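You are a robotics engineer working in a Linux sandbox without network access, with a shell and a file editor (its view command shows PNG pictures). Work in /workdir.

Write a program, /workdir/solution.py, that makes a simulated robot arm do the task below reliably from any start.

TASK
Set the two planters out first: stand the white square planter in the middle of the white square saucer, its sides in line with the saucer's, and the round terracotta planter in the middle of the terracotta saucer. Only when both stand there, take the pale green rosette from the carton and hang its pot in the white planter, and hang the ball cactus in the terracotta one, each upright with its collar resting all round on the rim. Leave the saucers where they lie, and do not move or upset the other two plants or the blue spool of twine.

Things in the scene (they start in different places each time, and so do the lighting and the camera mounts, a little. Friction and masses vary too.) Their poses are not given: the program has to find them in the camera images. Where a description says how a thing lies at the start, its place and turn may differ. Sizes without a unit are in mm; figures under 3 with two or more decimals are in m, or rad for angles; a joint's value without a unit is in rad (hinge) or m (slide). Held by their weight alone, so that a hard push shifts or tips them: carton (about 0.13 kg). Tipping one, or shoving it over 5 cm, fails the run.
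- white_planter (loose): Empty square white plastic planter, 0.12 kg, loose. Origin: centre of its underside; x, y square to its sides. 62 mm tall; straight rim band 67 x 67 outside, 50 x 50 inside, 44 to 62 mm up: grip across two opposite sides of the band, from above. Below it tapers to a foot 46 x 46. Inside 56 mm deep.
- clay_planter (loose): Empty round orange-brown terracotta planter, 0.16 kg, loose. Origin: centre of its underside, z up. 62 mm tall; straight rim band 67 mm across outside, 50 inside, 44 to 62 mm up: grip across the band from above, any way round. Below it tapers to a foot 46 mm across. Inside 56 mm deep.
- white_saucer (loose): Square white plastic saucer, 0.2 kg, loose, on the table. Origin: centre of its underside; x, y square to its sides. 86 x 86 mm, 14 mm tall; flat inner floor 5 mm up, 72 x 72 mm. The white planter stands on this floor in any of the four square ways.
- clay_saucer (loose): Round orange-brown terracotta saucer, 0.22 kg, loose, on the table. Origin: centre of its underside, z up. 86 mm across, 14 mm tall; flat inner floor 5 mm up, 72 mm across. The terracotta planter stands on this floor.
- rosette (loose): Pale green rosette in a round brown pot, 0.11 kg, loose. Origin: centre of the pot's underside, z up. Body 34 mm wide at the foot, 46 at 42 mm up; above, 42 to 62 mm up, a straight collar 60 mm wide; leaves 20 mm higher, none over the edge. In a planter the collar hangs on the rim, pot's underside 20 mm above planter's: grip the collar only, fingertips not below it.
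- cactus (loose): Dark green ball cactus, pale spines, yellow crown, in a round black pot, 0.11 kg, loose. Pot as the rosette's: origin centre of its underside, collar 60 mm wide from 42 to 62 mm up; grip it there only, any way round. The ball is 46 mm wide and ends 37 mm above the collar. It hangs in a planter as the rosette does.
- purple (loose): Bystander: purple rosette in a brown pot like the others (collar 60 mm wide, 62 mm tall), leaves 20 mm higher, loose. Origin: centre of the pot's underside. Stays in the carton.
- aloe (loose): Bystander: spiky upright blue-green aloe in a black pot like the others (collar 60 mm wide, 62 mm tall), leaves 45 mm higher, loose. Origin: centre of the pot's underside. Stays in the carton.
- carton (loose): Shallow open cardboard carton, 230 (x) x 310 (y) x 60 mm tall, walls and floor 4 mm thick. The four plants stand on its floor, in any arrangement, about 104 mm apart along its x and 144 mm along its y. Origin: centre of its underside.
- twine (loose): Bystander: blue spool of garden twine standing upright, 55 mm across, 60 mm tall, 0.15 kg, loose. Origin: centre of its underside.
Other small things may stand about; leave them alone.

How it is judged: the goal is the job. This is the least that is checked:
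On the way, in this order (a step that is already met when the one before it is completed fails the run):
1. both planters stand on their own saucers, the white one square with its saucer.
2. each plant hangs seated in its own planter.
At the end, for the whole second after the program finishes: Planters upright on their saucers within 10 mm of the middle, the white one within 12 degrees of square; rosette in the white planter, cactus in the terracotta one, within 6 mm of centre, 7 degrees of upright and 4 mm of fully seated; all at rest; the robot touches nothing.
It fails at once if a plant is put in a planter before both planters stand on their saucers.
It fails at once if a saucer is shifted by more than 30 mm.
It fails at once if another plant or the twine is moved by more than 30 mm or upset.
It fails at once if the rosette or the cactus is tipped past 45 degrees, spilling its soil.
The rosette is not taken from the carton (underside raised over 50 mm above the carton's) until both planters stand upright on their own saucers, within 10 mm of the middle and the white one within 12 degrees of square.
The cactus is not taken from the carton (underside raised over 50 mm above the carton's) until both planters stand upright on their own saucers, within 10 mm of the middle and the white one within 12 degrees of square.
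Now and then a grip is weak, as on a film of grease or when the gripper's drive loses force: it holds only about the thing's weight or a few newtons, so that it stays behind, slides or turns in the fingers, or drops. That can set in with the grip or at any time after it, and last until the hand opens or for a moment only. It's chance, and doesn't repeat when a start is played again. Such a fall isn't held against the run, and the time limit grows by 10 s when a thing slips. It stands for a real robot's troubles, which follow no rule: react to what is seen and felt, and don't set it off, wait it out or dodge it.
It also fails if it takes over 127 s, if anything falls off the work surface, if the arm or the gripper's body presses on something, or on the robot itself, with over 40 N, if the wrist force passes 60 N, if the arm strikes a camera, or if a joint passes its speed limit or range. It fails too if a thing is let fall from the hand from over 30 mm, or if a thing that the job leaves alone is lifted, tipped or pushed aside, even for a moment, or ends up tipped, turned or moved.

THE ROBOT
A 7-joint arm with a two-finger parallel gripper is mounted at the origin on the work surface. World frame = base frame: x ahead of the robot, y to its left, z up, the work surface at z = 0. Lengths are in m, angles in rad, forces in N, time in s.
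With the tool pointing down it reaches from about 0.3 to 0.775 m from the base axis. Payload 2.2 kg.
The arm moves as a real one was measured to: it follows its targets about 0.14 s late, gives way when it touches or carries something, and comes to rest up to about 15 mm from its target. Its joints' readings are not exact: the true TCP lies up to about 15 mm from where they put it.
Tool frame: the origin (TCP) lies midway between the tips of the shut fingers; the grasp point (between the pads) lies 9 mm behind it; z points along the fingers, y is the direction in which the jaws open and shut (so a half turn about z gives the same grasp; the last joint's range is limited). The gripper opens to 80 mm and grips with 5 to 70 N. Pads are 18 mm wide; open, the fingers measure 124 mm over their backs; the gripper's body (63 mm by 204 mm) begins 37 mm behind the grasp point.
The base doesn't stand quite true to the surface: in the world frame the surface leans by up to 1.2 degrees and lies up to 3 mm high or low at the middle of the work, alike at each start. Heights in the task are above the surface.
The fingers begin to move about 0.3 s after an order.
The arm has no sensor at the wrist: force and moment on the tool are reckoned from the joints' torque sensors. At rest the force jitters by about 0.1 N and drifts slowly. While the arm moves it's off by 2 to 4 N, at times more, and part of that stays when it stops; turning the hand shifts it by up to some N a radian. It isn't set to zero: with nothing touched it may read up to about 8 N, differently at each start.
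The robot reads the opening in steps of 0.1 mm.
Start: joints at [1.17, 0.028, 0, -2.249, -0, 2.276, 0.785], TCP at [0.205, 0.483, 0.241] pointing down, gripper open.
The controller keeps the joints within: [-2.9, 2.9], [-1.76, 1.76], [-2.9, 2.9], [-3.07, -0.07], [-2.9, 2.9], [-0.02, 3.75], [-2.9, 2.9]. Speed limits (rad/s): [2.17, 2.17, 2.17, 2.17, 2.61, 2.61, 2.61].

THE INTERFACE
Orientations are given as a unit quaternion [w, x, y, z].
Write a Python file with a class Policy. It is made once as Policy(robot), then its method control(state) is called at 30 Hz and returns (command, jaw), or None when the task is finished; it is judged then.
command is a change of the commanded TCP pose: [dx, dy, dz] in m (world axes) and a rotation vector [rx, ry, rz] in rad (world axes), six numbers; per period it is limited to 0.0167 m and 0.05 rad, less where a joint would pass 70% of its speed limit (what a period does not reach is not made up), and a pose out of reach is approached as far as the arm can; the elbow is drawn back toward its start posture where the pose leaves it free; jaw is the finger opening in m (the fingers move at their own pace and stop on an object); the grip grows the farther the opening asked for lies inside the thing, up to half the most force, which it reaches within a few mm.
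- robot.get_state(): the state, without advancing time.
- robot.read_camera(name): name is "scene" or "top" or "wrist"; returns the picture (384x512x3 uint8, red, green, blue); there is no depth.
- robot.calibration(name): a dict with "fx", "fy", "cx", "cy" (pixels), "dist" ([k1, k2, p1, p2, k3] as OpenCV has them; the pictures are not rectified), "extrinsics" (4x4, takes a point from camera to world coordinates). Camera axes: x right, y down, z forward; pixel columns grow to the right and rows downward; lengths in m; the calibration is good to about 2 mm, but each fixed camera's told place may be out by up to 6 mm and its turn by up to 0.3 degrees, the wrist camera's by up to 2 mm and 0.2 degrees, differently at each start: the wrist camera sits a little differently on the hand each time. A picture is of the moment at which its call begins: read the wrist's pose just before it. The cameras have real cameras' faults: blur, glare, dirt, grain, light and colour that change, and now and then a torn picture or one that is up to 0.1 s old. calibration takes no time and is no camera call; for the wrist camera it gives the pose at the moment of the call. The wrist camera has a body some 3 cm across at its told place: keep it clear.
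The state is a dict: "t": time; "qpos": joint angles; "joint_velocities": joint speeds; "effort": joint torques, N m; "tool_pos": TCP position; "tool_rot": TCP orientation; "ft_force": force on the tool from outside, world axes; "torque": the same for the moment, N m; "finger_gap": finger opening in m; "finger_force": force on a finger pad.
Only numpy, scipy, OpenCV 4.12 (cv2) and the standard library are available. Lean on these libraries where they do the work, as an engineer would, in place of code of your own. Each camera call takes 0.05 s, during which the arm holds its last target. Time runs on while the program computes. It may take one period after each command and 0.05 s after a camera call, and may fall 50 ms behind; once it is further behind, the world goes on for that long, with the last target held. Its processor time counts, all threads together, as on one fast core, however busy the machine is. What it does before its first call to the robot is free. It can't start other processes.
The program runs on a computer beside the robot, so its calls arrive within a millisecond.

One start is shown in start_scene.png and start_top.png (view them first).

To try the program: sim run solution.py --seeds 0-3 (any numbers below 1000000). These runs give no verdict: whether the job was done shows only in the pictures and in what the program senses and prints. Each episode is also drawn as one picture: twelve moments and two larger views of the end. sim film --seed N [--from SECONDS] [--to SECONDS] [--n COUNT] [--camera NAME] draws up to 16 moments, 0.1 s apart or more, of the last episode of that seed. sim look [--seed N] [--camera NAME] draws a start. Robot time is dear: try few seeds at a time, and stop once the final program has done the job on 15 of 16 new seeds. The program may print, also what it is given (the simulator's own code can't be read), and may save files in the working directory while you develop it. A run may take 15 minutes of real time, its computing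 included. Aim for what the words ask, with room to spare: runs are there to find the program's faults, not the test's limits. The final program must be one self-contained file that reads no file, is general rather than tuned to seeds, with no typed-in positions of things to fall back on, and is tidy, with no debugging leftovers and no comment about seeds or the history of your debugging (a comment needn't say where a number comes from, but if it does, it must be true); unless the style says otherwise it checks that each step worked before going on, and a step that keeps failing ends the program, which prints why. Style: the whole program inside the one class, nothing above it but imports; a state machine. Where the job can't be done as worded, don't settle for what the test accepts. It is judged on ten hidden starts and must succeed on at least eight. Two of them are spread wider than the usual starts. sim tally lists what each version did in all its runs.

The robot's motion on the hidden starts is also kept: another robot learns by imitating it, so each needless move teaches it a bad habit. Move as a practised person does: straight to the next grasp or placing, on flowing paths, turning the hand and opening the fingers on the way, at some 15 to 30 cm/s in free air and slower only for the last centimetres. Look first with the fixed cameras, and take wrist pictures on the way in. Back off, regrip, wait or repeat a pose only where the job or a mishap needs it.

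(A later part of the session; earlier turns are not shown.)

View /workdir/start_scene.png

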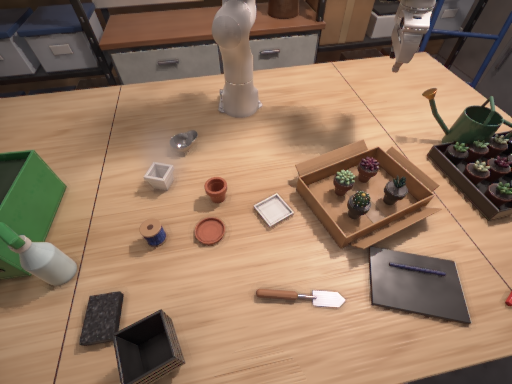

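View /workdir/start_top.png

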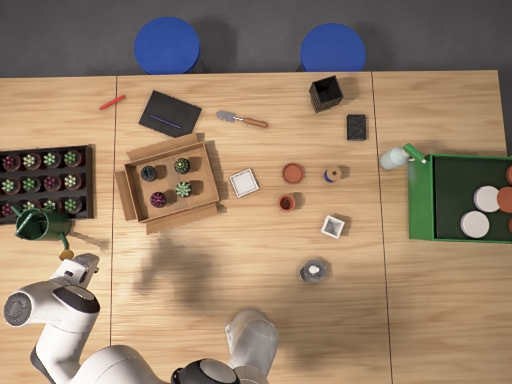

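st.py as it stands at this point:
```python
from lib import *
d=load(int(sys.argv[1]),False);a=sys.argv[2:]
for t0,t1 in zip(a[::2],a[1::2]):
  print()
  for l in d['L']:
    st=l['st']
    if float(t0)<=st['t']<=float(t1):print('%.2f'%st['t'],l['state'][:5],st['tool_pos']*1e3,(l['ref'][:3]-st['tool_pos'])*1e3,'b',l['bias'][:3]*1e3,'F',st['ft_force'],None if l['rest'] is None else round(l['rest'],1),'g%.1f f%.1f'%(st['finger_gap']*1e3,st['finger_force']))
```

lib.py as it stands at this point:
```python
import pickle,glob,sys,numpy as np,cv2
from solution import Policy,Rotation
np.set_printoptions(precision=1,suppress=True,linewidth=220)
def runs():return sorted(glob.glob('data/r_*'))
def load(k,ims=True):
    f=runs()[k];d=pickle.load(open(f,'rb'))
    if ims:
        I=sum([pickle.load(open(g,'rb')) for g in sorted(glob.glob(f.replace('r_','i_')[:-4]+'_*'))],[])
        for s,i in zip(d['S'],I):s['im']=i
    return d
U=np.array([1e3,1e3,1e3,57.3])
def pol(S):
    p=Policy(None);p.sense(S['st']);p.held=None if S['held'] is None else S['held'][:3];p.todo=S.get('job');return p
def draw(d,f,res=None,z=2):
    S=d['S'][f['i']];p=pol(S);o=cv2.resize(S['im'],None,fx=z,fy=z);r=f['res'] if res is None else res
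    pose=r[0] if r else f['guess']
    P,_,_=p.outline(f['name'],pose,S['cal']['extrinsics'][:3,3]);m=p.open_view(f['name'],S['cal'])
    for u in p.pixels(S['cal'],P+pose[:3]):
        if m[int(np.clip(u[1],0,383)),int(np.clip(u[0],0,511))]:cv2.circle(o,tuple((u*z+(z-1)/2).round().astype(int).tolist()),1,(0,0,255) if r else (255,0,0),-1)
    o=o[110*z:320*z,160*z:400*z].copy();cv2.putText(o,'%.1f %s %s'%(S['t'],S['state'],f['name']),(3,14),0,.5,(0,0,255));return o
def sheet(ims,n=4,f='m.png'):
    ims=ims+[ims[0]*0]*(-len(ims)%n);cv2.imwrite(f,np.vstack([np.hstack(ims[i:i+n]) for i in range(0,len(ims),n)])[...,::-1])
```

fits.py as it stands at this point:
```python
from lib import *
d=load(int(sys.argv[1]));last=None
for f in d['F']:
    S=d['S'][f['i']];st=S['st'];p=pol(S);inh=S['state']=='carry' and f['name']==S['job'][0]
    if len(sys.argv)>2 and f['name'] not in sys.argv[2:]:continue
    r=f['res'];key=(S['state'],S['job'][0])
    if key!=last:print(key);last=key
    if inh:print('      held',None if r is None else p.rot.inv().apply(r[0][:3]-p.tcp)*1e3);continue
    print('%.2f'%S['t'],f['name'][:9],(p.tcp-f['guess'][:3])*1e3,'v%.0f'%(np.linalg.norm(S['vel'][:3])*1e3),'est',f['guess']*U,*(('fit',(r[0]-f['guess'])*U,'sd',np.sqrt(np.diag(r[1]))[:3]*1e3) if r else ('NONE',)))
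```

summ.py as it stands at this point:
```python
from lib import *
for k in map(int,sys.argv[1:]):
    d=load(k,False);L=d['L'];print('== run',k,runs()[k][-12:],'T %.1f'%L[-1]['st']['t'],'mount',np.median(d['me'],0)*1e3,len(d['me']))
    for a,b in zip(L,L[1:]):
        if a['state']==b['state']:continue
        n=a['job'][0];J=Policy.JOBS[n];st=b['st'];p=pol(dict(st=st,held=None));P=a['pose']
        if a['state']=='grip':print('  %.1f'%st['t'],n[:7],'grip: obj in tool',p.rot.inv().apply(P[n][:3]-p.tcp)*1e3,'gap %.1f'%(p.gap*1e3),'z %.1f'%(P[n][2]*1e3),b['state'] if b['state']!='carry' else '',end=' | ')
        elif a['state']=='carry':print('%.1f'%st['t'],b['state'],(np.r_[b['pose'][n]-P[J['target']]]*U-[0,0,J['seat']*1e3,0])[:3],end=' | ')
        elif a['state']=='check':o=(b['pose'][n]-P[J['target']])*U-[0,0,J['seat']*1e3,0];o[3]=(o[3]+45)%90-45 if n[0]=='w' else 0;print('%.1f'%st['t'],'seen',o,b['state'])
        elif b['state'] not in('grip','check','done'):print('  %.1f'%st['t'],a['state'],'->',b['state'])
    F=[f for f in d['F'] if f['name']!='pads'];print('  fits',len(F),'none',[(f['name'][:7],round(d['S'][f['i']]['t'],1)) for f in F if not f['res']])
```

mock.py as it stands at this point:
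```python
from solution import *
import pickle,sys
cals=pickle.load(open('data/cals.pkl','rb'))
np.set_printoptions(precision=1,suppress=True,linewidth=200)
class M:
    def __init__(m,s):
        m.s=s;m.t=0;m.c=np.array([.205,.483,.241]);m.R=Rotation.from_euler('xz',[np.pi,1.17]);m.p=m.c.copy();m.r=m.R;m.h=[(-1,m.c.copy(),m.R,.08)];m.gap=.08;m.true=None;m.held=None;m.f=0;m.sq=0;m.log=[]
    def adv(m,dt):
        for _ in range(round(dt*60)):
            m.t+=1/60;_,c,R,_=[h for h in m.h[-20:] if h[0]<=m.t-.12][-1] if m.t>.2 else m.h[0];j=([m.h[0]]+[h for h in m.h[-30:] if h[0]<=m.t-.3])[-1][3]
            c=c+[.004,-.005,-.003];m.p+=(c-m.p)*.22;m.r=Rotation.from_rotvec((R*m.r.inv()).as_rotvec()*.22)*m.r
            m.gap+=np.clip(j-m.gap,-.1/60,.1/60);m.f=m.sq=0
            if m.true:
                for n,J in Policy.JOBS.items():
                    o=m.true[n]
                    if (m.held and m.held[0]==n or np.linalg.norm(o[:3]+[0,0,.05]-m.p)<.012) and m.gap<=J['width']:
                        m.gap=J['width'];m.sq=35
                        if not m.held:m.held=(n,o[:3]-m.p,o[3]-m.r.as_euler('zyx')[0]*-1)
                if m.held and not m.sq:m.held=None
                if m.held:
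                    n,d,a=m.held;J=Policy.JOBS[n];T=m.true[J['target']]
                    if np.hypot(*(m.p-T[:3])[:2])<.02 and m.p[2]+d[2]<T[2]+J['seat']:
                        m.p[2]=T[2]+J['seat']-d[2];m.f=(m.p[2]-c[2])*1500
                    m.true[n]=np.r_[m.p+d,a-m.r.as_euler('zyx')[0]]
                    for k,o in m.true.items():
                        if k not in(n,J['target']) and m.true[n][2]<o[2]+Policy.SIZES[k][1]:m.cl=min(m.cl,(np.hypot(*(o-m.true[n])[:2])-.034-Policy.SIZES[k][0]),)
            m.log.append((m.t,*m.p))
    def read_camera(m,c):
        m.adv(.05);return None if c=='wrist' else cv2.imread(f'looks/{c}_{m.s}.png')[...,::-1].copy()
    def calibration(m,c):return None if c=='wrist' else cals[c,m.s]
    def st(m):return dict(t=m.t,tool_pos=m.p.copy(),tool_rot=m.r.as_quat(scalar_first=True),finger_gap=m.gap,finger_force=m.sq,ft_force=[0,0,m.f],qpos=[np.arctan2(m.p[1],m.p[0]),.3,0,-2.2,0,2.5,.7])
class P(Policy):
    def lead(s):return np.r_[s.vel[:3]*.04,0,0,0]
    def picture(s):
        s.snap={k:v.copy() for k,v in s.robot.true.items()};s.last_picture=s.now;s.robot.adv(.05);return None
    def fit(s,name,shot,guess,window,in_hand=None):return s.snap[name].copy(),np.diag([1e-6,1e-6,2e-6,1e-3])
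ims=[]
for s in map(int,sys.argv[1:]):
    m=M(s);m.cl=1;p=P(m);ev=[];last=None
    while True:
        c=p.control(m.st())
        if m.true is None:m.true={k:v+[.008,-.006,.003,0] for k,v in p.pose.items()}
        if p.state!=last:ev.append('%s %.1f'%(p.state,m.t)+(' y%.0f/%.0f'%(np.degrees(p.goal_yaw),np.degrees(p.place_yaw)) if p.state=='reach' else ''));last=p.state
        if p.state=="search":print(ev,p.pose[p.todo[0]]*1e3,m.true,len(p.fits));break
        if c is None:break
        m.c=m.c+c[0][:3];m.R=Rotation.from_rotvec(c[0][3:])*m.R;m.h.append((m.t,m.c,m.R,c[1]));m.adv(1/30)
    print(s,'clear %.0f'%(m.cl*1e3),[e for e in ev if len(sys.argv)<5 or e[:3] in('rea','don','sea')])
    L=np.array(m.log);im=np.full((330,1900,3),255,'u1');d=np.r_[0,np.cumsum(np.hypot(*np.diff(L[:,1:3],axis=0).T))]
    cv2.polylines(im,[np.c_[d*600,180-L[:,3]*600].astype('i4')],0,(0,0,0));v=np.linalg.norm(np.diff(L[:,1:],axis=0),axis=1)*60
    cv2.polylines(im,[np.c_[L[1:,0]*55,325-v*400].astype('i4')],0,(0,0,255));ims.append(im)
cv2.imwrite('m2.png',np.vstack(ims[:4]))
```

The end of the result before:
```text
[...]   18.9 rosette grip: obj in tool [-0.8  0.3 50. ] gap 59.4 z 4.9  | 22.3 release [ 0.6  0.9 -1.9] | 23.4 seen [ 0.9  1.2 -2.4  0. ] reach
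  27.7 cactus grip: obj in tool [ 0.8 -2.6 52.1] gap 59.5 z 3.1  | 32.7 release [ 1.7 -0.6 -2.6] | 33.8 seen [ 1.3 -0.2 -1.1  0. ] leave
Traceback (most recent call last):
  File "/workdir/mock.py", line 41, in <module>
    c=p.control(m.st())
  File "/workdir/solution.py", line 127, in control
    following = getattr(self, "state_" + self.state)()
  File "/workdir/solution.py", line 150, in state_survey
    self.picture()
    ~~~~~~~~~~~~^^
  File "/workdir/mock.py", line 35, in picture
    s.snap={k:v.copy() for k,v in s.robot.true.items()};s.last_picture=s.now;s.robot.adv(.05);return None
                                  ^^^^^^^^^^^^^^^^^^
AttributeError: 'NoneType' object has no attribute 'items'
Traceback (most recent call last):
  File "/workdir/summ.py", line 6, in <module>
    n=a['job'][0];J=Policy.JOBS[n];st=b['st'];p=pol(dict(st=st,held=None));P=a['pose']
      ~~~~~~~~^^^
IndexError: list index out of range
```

```bash
cd /workdir; sed -i "s/if a\['state'\]==b\['state'\]:continue/if a['state']==b['state'] or not a['job']:continue/" summ.py; sed -i 's/s.robot.true.items()/(s.robot.true or {}).items()/' mock.py; python3 summ.py -2 -1; python3 st.py -1 10.9 11.9|cut -c1-130; sim film --seed 2 --from 11.2 --to 20.5 --n 16 --camera wrist
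```

View /workdir/pics/film_9_2.png

```text
== run -2 98745989.pkl T 37.1 mount [ 0.1 -0.7  1.6] 12
  4.4 white_p grip: obj in tool [-2.3  1.9 47.7] gap 66.7 z -0.8  | 7.3 release [ 1.7  0.6 -2.2] | 8.4 seen [ 3.5  1.4 -2.6  0.5] reach
  10.9 clay_pl grip: obj in tool [-0.3 -0.5 48.6] gap 66.0 z -2.3  | 14.0 release [ 1.9  1.  -4.2] | 15.1 seen [ 2.8  1.8 -4.6  0. ] reach
  20.1 rosette grip: obj in tool [-2.9 -0.1 48.6] gap 59.5 z 5.8  | 24.9 release [2.  0.8 1.2] | 26.1 seen [ 2.6  0.5 -0.9  0. ] reach
  30.4 cactus grip: obj in tool [-1.4 -2.4 50.7] gap 59.4 z 4.6  | 35.7 release [ 1.5  1.  -0.8] | 36.8 seen [ 1.9  0.6 -0.7  0. ] leave
  fits 47 none []
== run -1 09105041.pkl T 24.4 mount [-1.8 -0.7  0.2] 12
  5.1 white_p grip: obj in tool [-2.5  2.8 47.3] gap 66.7 z -1.6  | 8.0 release [ 2.  -0.3 -1.5] | 9.1 seen [ 3.8 -1.2 -1.8 -0.1] reach
  11.4 clay_pl grip: obj in tool [ 0.  -0.2 48.1] gap 67.0 z -0.8  | 11.8 search [  41.3 -104.3   -5.8] |   13.7 search -> reach
  16.5 reach -> search
  17.9 search -> reach
  20.1 clay_pl grip: obj in tool [-0.4  0.6 46.4] gap 57.0 z -13.6 search |   21.6 search -> reach
  23.9 reach -> failed
  fits 97 none [('white_s', 6.0), ('white_s', 6.1), ('white_s', 6.3), ('clay_pl', 12.3), ('clay_pl', 12.4), ('clay_pl', 12.5), ('clay_pl', 12.6), ('clay_pl', 12.7), ('clay_pl', 12.8), ('clay_pl', 12.8), ('clay_pl', 12.9), ('clay_pl', 13.0), ('clay_pl', 13.1), ('clay_pl', 13.2), ('clay_pl', 13.2), ('clay_pl', 13.3), ('clay_pl', 13.4), ('clay_pl', 13.5), ('clay_pl', 13.6), ('clay_pl', 14.3), ('clay_pl', 14.4), ('clay_pl', 14.6), ('clay_pl', 14.7), ('clay_pl', 14.9), ('clay_pl', 15.0), ('clay_pl', 15.2), ('clay_pl', 15.3), ('clay_pl', 15.5), ('clay_pl', 15.6), ('clay_pl', 15.8), ('clay_pl', 15.9), ('clay_pl', 16.1), ('clay_pl', 16.2), ('clay_pl', 16.4), ('clay_pl', 16.5), ('clay_pl', 16.8), ('clay_pl', 16.9), ('clay_pl', 16.9), ('clay_pl', 17.0), ('clay_pl', 17.1), ('clay_pl', 17.2), ('clay_pl', 17.3), ('clay_pl', 17.4), ('clay_pl', 17.4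), ('clay_pl', 17.5), ('clay_pl', 17.6), ('clay_pl', 17.7), ('clay_pl', 17.8), ('clay_pl', 18.1), ('clay_pl', 18.4), ('clay_pl', 18.6), ('clay_pl', 18.8), ('clay_pl', 21.2), ('clay_pl', 21.3), ('clay_pl', 21.4), ('clay_pl', 21.5), ('clay_pl', 21.6), ('clay_pl', 21.8), ('clay_pl', 21.9), ('clay_pl', 22.1), ('clay_pl', 22.2), ('clay_pl', 22.4), ('clay_pl', 22.6), ('clay_pl', 22.7), ('clay_pl', 22.9), ('clay_pl', 23.0), ('clay_pl', 23.1), ('clay_pl', 23.3), ('clay_pl', 23.4), ('clay_pl', 23.6), ('clay_pl', 23.8), ('clay_pl', 23.9)]

10.90 grip [624.1 -48.7  50.8] [ 1.2  0.4 -1.5] b [ 3.  -2.6  2.4] F [-0.8 -3.  -5. ] -4.9 g79.9 f0.0
10.93 grip [624.3 -48.6  50. ] [ 1.   0.3 -1.1] b [ 3.  -2.6  2.4] F [-1.1 -3.3 -6.2] -4.9 g79.9 f0.0
10.97 grip [624.5 -48.6  49.2] [ 0.8  0.3 -0.7] b [ 3.  -2.6  2.4] F [-0.7 -2.8 -5. ] -4.9 g79.9 f0.0
11.00 grip [624.7 -48.5  48.7] [ 0.6  0.2 -0.5] b [ 3.  -2.6  2.4] F [-1.  -3.6 -5. ] -4.9 g79.9 f0.0
11.03 grip [624.8 -48.4  48.2] [ 0.5  0.2 -0.2] b [ 3.  -2.6  2.4] F [-1.3 -4.  -4.9] -4.9 g79.9 f0.0
11.07 grip [625.  -48.4  47.9] [ 0.4  0.1 -0.1] b [ 3.  -2.6  2.4] F [-1.  -3.1 -5. ] -4.9 g79.9 f0.0
11.10 grip [625.  -48.4  47.6] [0.3 0.1 0. ] b [ 3.  -2.6  2.4] F [-0.7 -2.6 -4.3] -4.9 g79.9 f0.0
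11.13 grip [625.1 -48.4  47.4] [0.2 0.1 0.1] b [ 3.  -2.6  2.4] F [-0.9 -2.3 -4.1] -4.9 g79.9 f0.0
11.17 grip [625.1 -48.3  47.3] [0.2 0.1 0.1] b [ 3.  -2.6  2.4] F [-1.  -2.  -4.2] -4.9 g79.9 f0.0
11.20 grip [625.1 -48.4  47.3] [0.2 0.1 0.1] b [ 3.  -2.6  2.4] F [-1.1 -2.  -4.1] -4.9 g79.9 f0.0
11.23 grip [625.1 -48.3  47.3] [0.2 0.1 0.1] b [ 3.  -2.6  2.4] F [-1.3 -2.2 -4. ] -4.9 g78.9 f0.0
11.27 grip [625.1 -48.3  47.3] [0.2 0.1 0.1] b [ 3.  -2.6  2.4] F [-1.  -2.1 -3.8] -4.9 g76.6 f0.0
11.30 grip [625.2 -48.3  47.3] [0.1 0.1 0. ] b [ 3.  -2.6  2.4] F [-1.1 -2.  -3.6] -4.9 g73.8 f0.0
11.33 grip [625.2 -48.3  47.3] [ 0.1  0.1 -0. ] b [ 3.  -2.6  2.4] F [-1.2 -2.3 -3.7] -4.9 g70.8 f0.0
11.37 grip [625.2 -48.3  47.3] [ 0.1  0.  -0. ] b [ 3.  -2.6  2.4] F [-1.3 -2.5 -3.7] -4.9 g67.6 f11.0
11.40 carry [625.2 -48.3  47.3] [ 0.1  0.  -0. ] b [ 3.  -2.6  2.4] F [-1.4 -2.4 -3.7] None g67.0 f35.0
11.43 carry [625.2 -48.3  47.3] [0.1 0.1 1.1] b [ 3.  -2.6  2.4] F [-1.7 -2.4 -3.6] None g67.0 f35.0
11.47 carry [625.2 -48.3  47.3] [0.1 0.  3.3] b [ 3.  -2.6  2.4] F [-1.6 -2.6 -3.7] None g67.0 f35.0
11.50 carry [625.2 -48.3  47.3] [0.1 0.  6.6] b [ 3.  -2.6  2.4] F [-1.7 -2.7 -3.6] None g67.0 f35.0
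11.53 carry [625.2 -48.4  47.4] [ 0.1  0.1 11. ] b [ 3.  -2.6  2.4] F [-1.4 -2.5 -4.9] None g67.0 f35.0
11.57 carry [625.3 -48.3  47.5] [ 0.   0.  16.4] b [ 3.  -2.6  2.5] F [-1.8 -2.  -4.8] None g65.2 f8.4
11.60 carry [625.6 -48.4  48.2] [-0.3  0.1 22.4] b [ 3.  -2.6  2.5] F [-2.  -1.5 -6.3] None g65.4 f10.3
11.63 carry [626.2 -48.3  49.5] [-0.9  0.1 27.7] b [ 3.  -2.6  2.6] F [-1.9 -0.9 -7.2] None g65.4 f6.7
11.67 carry [626.9 -48.4  51.6] [-1.6  0.1 32.3] b [ 2.9 -2.6  2.7] F [-0.9 -3.8 -8.4] None g65.4 f6.0
11.70 carry [627.5 -48.4  54.7] [-2.2  0.1 35.8] b [ 2.8 -2.6  2.8] F [-2.1 -3.7 -7.1] None g65.4 f5.9
11.73 carry [628.2 -48.4  58.9] [-2.9  0.1 38.4] b [ 2.8 -2.6  3. ] F [-1.3 -0.5 -8.2] None g65.2 f5.8
11.77 carry [628.8 -48.4  63.9] [-3.9  1.1 40. ] b [ 2.7 -2.6  3.2] F [-1.4 -2.6 -6.8] None g64.9 f5.7
11.80 searc [629.6 -48.3  70. ] [-4.7  1.  33.9] b [ 2.6 -2.6  3.4] F [-1.2 -0.5 -5.4] None g60.9 f0.0
11.83 searc [630.3 -48.3  76.8] [-5.3  1.  32.6] b [ 2.4 -2.6  3.6] F [-1.5 -0.7 -6.6] None g58.9 f0.0
11.87 searc [631.  -48.3  84.2] [-6.1  1.  29.7] b [ 2.2 -2.6  3.8] F [-1.7 -2.2 -4.7] None g58.0 f0.0
11.90 searc [631.6 -48.2  91.6] [-6.7  0.9 25.6] b [ 1.9 -2.6  4.1] F [-1.1 -2.  -4.8] None g57.4 f0.0
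picture: /workdir/pics/part_0_2.png
```

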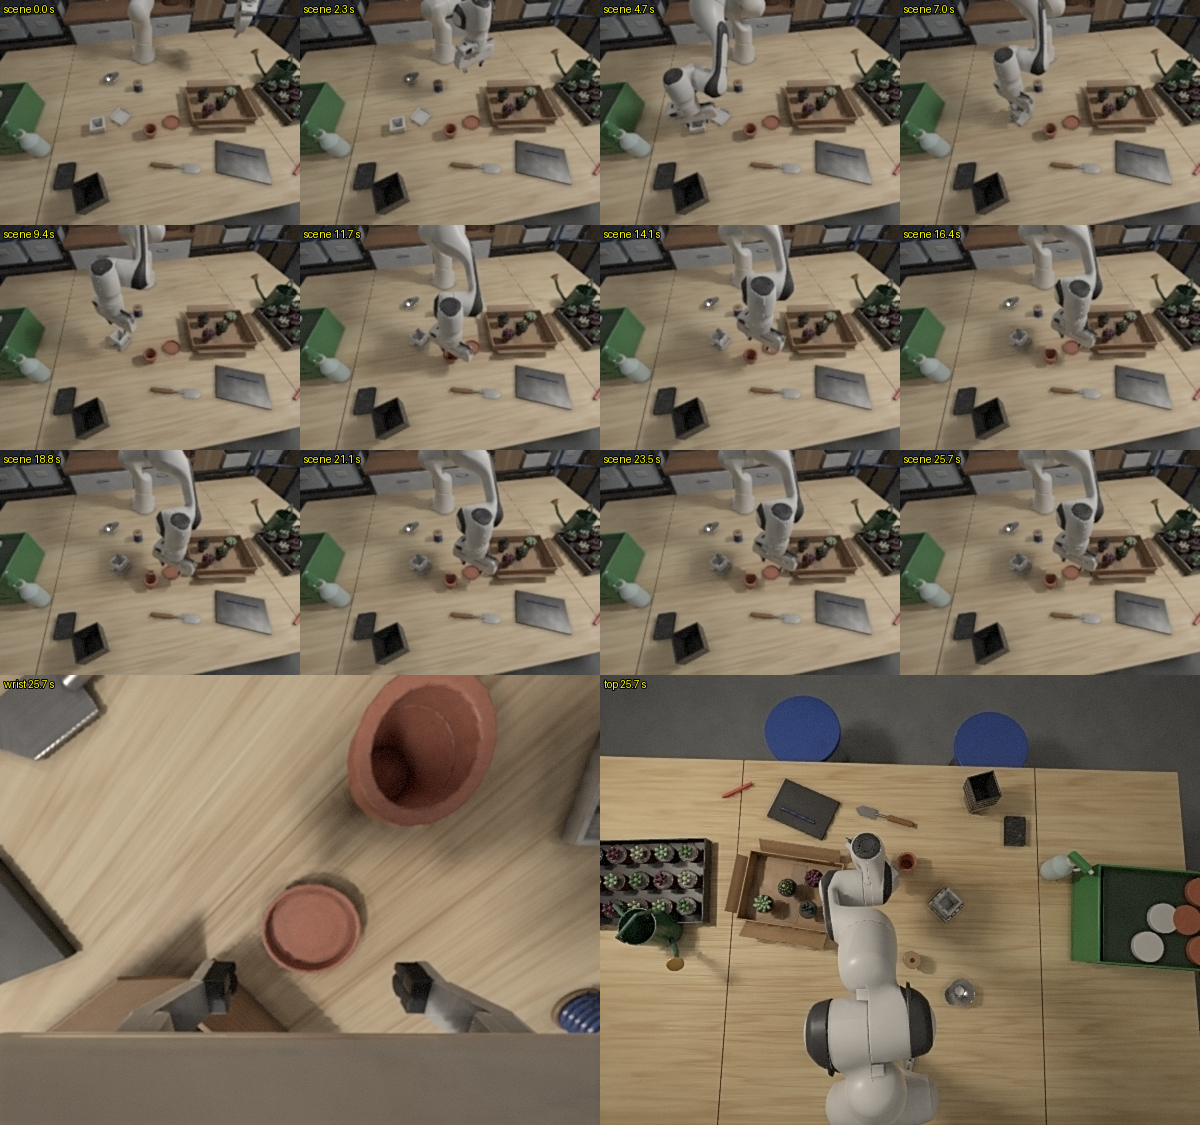

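```bash
cd /workdir; cat > plot.py <<'E'
from lib import *
rows=[]
for k in map(int,sys.argv[1:]):
    L=load(k,False)['L'];t=np.array([l['st']['t'] for l in L]);p=np.array([l['st']['tool_pos'] for l in L]);r=np.array([l['ref'][:3] for l in L]);b=np.array([l['bias'][:3] for l in L])
    im=np.full((620,1950,3),255,'u1');X=t*1900/max(t[-1],36)
    pl=lambda y,c,X=X:cv2.polylines(im,[(np.c_[X,y]*8).astype('i4')],False,c,1,16,3)
    for y in(200,330,430,530):cv2.line(im,(0,y),(1950,y),(200,200,200))
    for s in range(int(t[-1])+1):x=int(s*1900/max(t[-1],36));cv2.line(im,(x,0),(x,620),(235,235,235));cv2.putText(im,str(s),(x,615),0,.35,0)
    pl(200-p[:,2]*800,(0,0,0));v=np.gradient(p,t,axis=0);pl(330-np.linalg.norm(v,axis=1)*400,(255,0,0));pl(330-np.hypot(*v[:,:2].T)*400,(0,0,255))
    for j,c in enumerate([(255,0,0),(0,160,0),(0,0,255)]):pl(430-(p[:,j]-np.interp(t-.16,t,r[:,j]))*5e3,c);pl(530-b[:,j]*5e3,c)
    rows.append(im)
sheet(rows,1)
E
python3 plot.py -3 -2; python3 st.py -3 26.9 27.7 | cut -c1-130;python3 st.py -2 29.6 30.4 | cut -c1-130; python3 fits.py -3 clay_saucer cactus white_saucer| cut -c1-130
```

View /workdir/m.png

```text

26.91 reach [488.8 470.6  69.4] [-0.2  1.4 -5. ] b [1.6 1.8 2.7] F [ 2.2 -0.3  1. ] 1.0 g78.0 f0.0
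26.94 reach [488.6 470.4  66.3] [-0.   1.7 -3.3] b [1.6 1.8 3. ] F [ 2.6  0.5 -0.2] 0.9 g78.0 f0.0
26.98 reach [488.5 470.1  63.6] [ 0.1  1.9 -2. ] b [1.7 2.  3.3] F [ 2.1  0.1 -0.5] 0.9 g78.0 f0.0
27.01 reach [488.4 469.9  61.5] [ 0.1  2.2 -1. ] b [1.7 2.1 3.7] F [1.5 0.7 0.3] 0.9 g78.0 f0.0
27.04 reach [488.5 469.8  59.8] [ 0.1  2.3 -0.4] b [1.7 2.2 4.1] F [1.5 0.8 0.6] 0.9 g78.0 f0.0
27.07 reach [488.6 469.7  58.6] [-0.   2.4 -0.2] b [1.7 2.4 4.4] F [ 0.7 -0.6  1. ] 0.9 g78.0 f0.0
27.11 reach [488.8 469.7  57.7] [-0.2  2.4 -0.2] b [1.7 2.5 4.7] F [ 1.8  0.3 -0. ] 0.8 g78.0 f0.0
27.14 reach [489.  469.7  57.1] [-0.5  2.5 -0.5] b [1.6 2.7 5. ] F [ 2.2 -1.2  0. ] 0.8 g78.0 f0.0
27.18 reach [489.2 469.7  56.7] [-0.7  2.4 -1.1] b [1.6 2.8 5.3] F [ 1.9 -2.   0.1] 0.8 g78.0 f0.0
27.21 grip [489.4 469.8  56.5] [-0.9  2.3 -1.6] b [1.6 2.8 5.3] F [ 2.1 -1.4 -0.2] 0.8 g78.0 f0.0
27.24 grip [489.6 470.   56.4] [-1.1  2.2 -2. ] b [1.6 2.8 5.3] F [ 1.5 -0.8  0.5] 0.8 g78.0 f0.0
27.27 grip [489.7 470.1  56.2] [-1.1  2.  -2.3] b [1.6 2.8 5.3] F [ 0.5 -1.4  0.4] 0.8 g78.0 f0.0
27.31 grip [489.7 470.3  56.1] [-1.2  1.8 -2.5] b [1.6 2.8 5.3] F [ 0.8 -1.5 -0.3] 0.8 g78.0 f0.0
27.34 grip [489.7 470.4  56. ] [-1.2  1.7 -2.6] b [1.6 2.8 5.3] F [ 0.5 -1.6 -0.1] 0.8 g78.0 f0.0
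27.38 grip [489.7 470.5  55.8] [-1.2  1.7 -2.6] b [1.6 2.8 5.3] F [ 0.5 -1.4  0.2] 0.8 g78.0 f0.0
27.41 grip [489.7 470.6  55.6] [-1.2  1.6 -2.5] b [1.6 2.8 5.3] F [ 0.4 -1.4  0.2] 0.8 g78.0 f0.0
27.44 grip [489.7 470.7  55.5] [-1.2  1.5 -2.5] b [1.6 2.8 5.3] F [-0.4 -1.5  0.6] 0.8 g78.0 f0.0
27.48 grip [489.8 470.8  55.5] [-1.3  1.3 -2.6] b [1.6 2.8 5.3] F [ 0.1 -0.3 -0.3] 0.8 g78.0 f0.0
27.51 grip [489.9 471.   55.5] [-1.4  1.2 -2.7] b [1.6 2.8 5.3] F [-0.2 -0.6  0.7] 0.8 g78.0 f0.0
27.54 grip [489.9 471.   55.4] [-1.4  1.1 -2.7] b [1.6 2.8 5.3] F [-0.3 -0.4  0.2] 0.8 g76.8 f0.0
27.57 grip [490.  471.1  55.4] [-1.4  1.1 -2.7] b [1.6 2.8 5.3] F [ 0.2 -0.4 -0.2] 0.8 g74.5 f0.0
27.61 grip [490.  471.2  55.4] [-1.5  1.  -2.7] b [1.6 2.8 5.3] F [ 0.4 -1.   0. ] 0.8 g71.8 f0.0
27.64 grip [490.  471.3  55.3] [-1.5  0.9 -2.6] b [1.6 2.8 5.3] F [ 0.4 -1.4  0.1] 0.8 g68.7 f0.0
27.68 grip [490.  471.4  55.4] [-1.5  0.8 -2.7] b [1.6 2.8 5.3] F [ 0.6 -1.6  0.5] 0.8 g65.5 f0.0

29.62 reach [435.  348.   65.5] [ 1.7  2.6 -3. ] b [2.4 2.1 2.1] F [-4.8  1.  -2.6] -1.0 g78.0 f0.0
29.66 reach [435.2 348.4  63.7] [ 1.4  2.2 -2.3] b [2.5 2.3 2.4] F [-5.  -1.1 -2.1] -1.1 g78.0 f0.0
29.69 reach [435.5 348.8  62.2] [ 1.1  1.8 -1.9] b [2.6 2.4 2.7] F [-4.8 -0.3 -2.2] -1.1 g78.0 f0.0
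29.73 reach [435.8 349.2  61.1] [ 0.8  1.3 -1.7] b [2.6 2.4 2.9] F [-4.9  0.3 -2.5] -1.2 g78.0 f0.0
29.76 reach [436.1 349.6  60.1] [ 0.5  1.  -1.6] b [2.7 2.5 3.1] F [-5.4 -0.6 -2. ] -1.2 g78.0 f0.0
29.79 reach [436.3 349.9  59.4] [ 0.3  0.7 -1.9] b [2.7 2.6 3.3] F [-4.8  0.9 -1.5] -1.2 g78.0 f0.0
29.82 reach [436.6 350.2  58.8] [ 0.   0.4 -2. ] b [2.7 2.6 3.5] F [-4.6  1.  -1.7] -1.2 g78.0 f0.0
29.86 reach [436.8 350.4  58.3] [-0.2  0.2 -2.2] b [2.7 2.6 3.6] F [-4.5  0.4 -0.9] -1.2 g78.0 f0.0
29.89 grip [437.  350.5  57.9] [-0.4  0.1 -2.2] b [2.7 2.6 3.6] F [-4.4 -1.4 -0.5] -1.2 g78.0 f0.0
29.93 grip [437.1 350.7  57.5] [-0.5 -0.1 -2.2] b [2.7 2.6 3.6] F [-5.3 -1.  -1. ] -1.2 g78.0 f0.0
29.96 grip [437.3 350.7  57.2] [-0.7 -0.1 -2.2] b [2.7 2.6 3.6] F [-5.  -0.8 -0.9] -1.2 g78.0 f0.0
29.99 grip [437.4 350.7  56.9] [-0.8 -0.1 -2.1] b [2.7 2.6 3.6] F [-3.9 -0.5 -1.5] -1.2 g78.0 f0.0
30.02 grip [437.5 350.6  56.6] [-0.8 -0.  -2. ] b [2.7 2.6 3.6] F [-4.4  0.2 -0.9] -1.2 g78.0 f0.0
30.06 grip [437.5 350.6  56.4] [-0.9  0.  -1.9] b [2.7 2.6 3.6] F [-5.2  0.2 -1.1] -1.2 g78.0 f0.0
30.09 grip [437.7 350.5  56.2] [-1.   0.1 -1.8] b [2.7 2.6 3.6] F [-4.7  1.3 -0.5] -1.2 g78.0 f0.0
30.12 grip [437.8 350.4  56.1] [-1.1  0.2 -1.7] b [2.7 2.6 3.6] F [-5.4  0.9 -0.8] -1.2 g78.0 f0.0
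30.16 grip [437.8 350.4  55.9] [-1.2  0.3 -1.6] b [2.7 2.6 3.6] F [-5.1  1.3 -0.9] -1.2 g78.0 f0.0
30.19 grip [437.9 350.3  55.8] [-1.3  0.4 -1.5] b [2.7 2.6 3.6] F [-4.9  1.7 -1.2] -1.2 g78.0 f0.0
30.23 grip [438.  350.2  55.7] [-1.4  0.4 -1.5] b [2.7 2.6 3.6] F [-4.8  2.  -1.1] -1.2 g76.8 f0.0
30.26 grip [438.1 350.1  55.6] [-1.5  0.5 -1.4] b [2.7 2.6 3.6] F [-4.   1.6 -1.1] -1.2 g74.5 f0.0
30.29 grip [438.2 350.1  55.6] [-1.6  0.6 -1.4] b [2.7 2.6 3.6] F [-4.1  1.8 -1.5] -1.2 g71.8 f0.0
30.32 grip [438.3 350.   55.5] [-1.7  0.7 -1.3] b [2.7 2.6 3.6] F [-4.4  2.4 -2.6] -1.2 g68.7 f0.0
30.36 grip [438.4 349.9  55.4] [-1.8  0.7 -1.3] b [2.7 2.6 3.6] F [-4.2  2.7 -2. ] -1.2 g65.5 f0.0
30.39 grip [438.5 349.9  55.4] [-1.9  0.7 -1.2] b [2.7 2.6 3.6] F [-4.1  2.7 -2.7] -1.2 g62.2 f0.1
('carry', 'clay_planter')
5.79 clay_sauc [ 34.   37.8 147.3] v181 est [ 352. -312.    0.    0.] NONE
5.94 clay_sauc [ 14.6  18.9 140. ] v117 est [ 352. -312.    0.    0.] fit [ 3.3 10.9  4.9  0. ] sd [1.  0.9 5.7]
6.09 clay_sauc [  2.   -2.6 127. ] v145 est [ 355.2 -301.2    3.9    0. ] fit [ 0.5  0.7 -0.8  0. ] sd [0.7 0.7 3.4]
6.24 clay_sauc [ -0.3  -3.  108. ] v103 est [ 355.5 -300.8    3.4    0. ] fit [ 0.1  0.3 -2.6  0. ] sd [0.7 0.6 3.1]
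6.39 clay_sauc [ 0.7  1.9 85.8] v70 est [ 355.6 -300.7    2.2    0. ] fit [-0.4 -0.4 -1.4  0. ] sd [0.7 0.7 3.5]
6.54 clay_sauc [ 0.4  5.5 68. ] v38 est [ 355.4 -300.8    1.8    0. ] fit [-0.2 -0.4  0.3  0. ] sd [0.7 0.8 4. ]
('carry', 'white_planter')
13.49 white_sau [-11.9 -50.8 150.9] v182 est [560.   56.    0.   78.8] fit [-3.6 12.7  4.4 -3. ] sd [0.7 1.4 3.6]
13.64 white_sau [ -5.  -35.4 137.9] v147 est [556.4  68.7   4.2  75.8] fit [ 0.2  0.2  0.3 -0. ] sd [0.8 1.1 3.4]
13.79 white_sau [ -3.2 -14.8 129.3] v126 est [556.5  68.8   4.3  75.8] fit [ 0.   0.1 -0.   0.1] sd [0.8 0.9 3.3]
13.94 white_sau [ -2.9  -2.6 114.1] v116 est [556.6  68.9   4.2  75.8] fit [ 0.2  0.2 -1.  -0.1] sd [0.7 0.9 3. ]
14.09 white_sau [-3.4 -0.2 92.7] v78 est [556.7  69.    3.9  75.8] fit [-0.1  0.3 -1.2 -0.1] sd [0.7 0.9 2.7]
14.24 white_sau [-3.2 -1.9 74.2] v35 est [556.6  69.1   3.5  75.8] fit [-0.4  0.2 -1.   0. ] sd [0.6 0.9 2.4]
14.39 white_sau [-1.  -2.7 63.9] v32 est [556.4  69.2   3.2  75.8] fit [-0.4  0.1 -0.9  0.2] sd [0.7 1.  2.6]
('reach', 'cactus')
25.49 cactus [ 10.1 -68.6 166.5] v187 est [500. 468.   4.   0.] fit [-12.3   5.2   2.6  -0. ] sd [1.6 0.7 4.3]
25.64 cactus [ 18.6 -49.5 156.8] v187 est [487.7 473.1   6.5  -0. ] fit [ 1.6  1.3 -2.9  0. ] sd [1.2 0.6 3.6]
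25.79 cactus [  9.3 -25.3 153. ] v79 est [488.9 474.1   4.4  -0. ] fit [-0.3  0.6 -1.4  0. ] sd [0.9 1.1 3.6]
25.94 cactus [  1.   -7.  147.3] v49 est [488.7 474.7   3.6   0. ] fit [  0.7  -7.4 -10.4  -0. ] sd [0.6 2.1 4.5]
26.09 cactus [ -4.4   1.4 139.4] v10 est [489.6 473.3   4.1   0. ] fit [  0.5  -7.1 -10.6  -0. ] sd [0.5 2.3 4.4]
26.24 cactus [ -3.2   2.5 136.2] v6 est [490.  471.7   2.9  -0. ] fit [-2.3  1.7  1.6 -0. ] sd [0.5 2.1 3.7]
26.39 cactus [  2.3  -1.1 134.3] v155 est [488.8 472.4   3.1  -0. ] fit [ 0.7 -5.  -7.6  0. ] sd [0.5 2.  3.9]
26.54 cactus [  3.9  -0.5 124.5] v141 est [489.2 471.4   1.6  -0. ] fit [ -3.3 -12.7 -21.6  -0. ] sd [0.8 4.5 7.5]
26.69 cactus [ 2.6 -0.  99.5] v93 est [488.8 471.3   1.3  -0. ] fit [-0.9  2.5  4.8 -0. ] sd [0.3 1.5 1.9]
('check', 'cactus')
33.58 cactus [ 6.1  0.  77.5] v130 est [ 358.5 -302.2   18.3   75.9] fit [0.1 0.9 2.  0. ] sd [0.3 1.1 1.2]
33.69 cactus [ 7.5 -0.5 93.8] v130 est [ 358.5 -301.8   19.5   75.9] fit [-0.3  0.6  1.1  0. ] sd [0.4 1.3 1.7]
33.81 cactus [  7.1  -1.1 109.3] v130 est [ 358.3 -301.6   19.8   75.9] fit [-0.6 -0.5 -0.2  0. ] sd [0.5 1.5 2.3]
```

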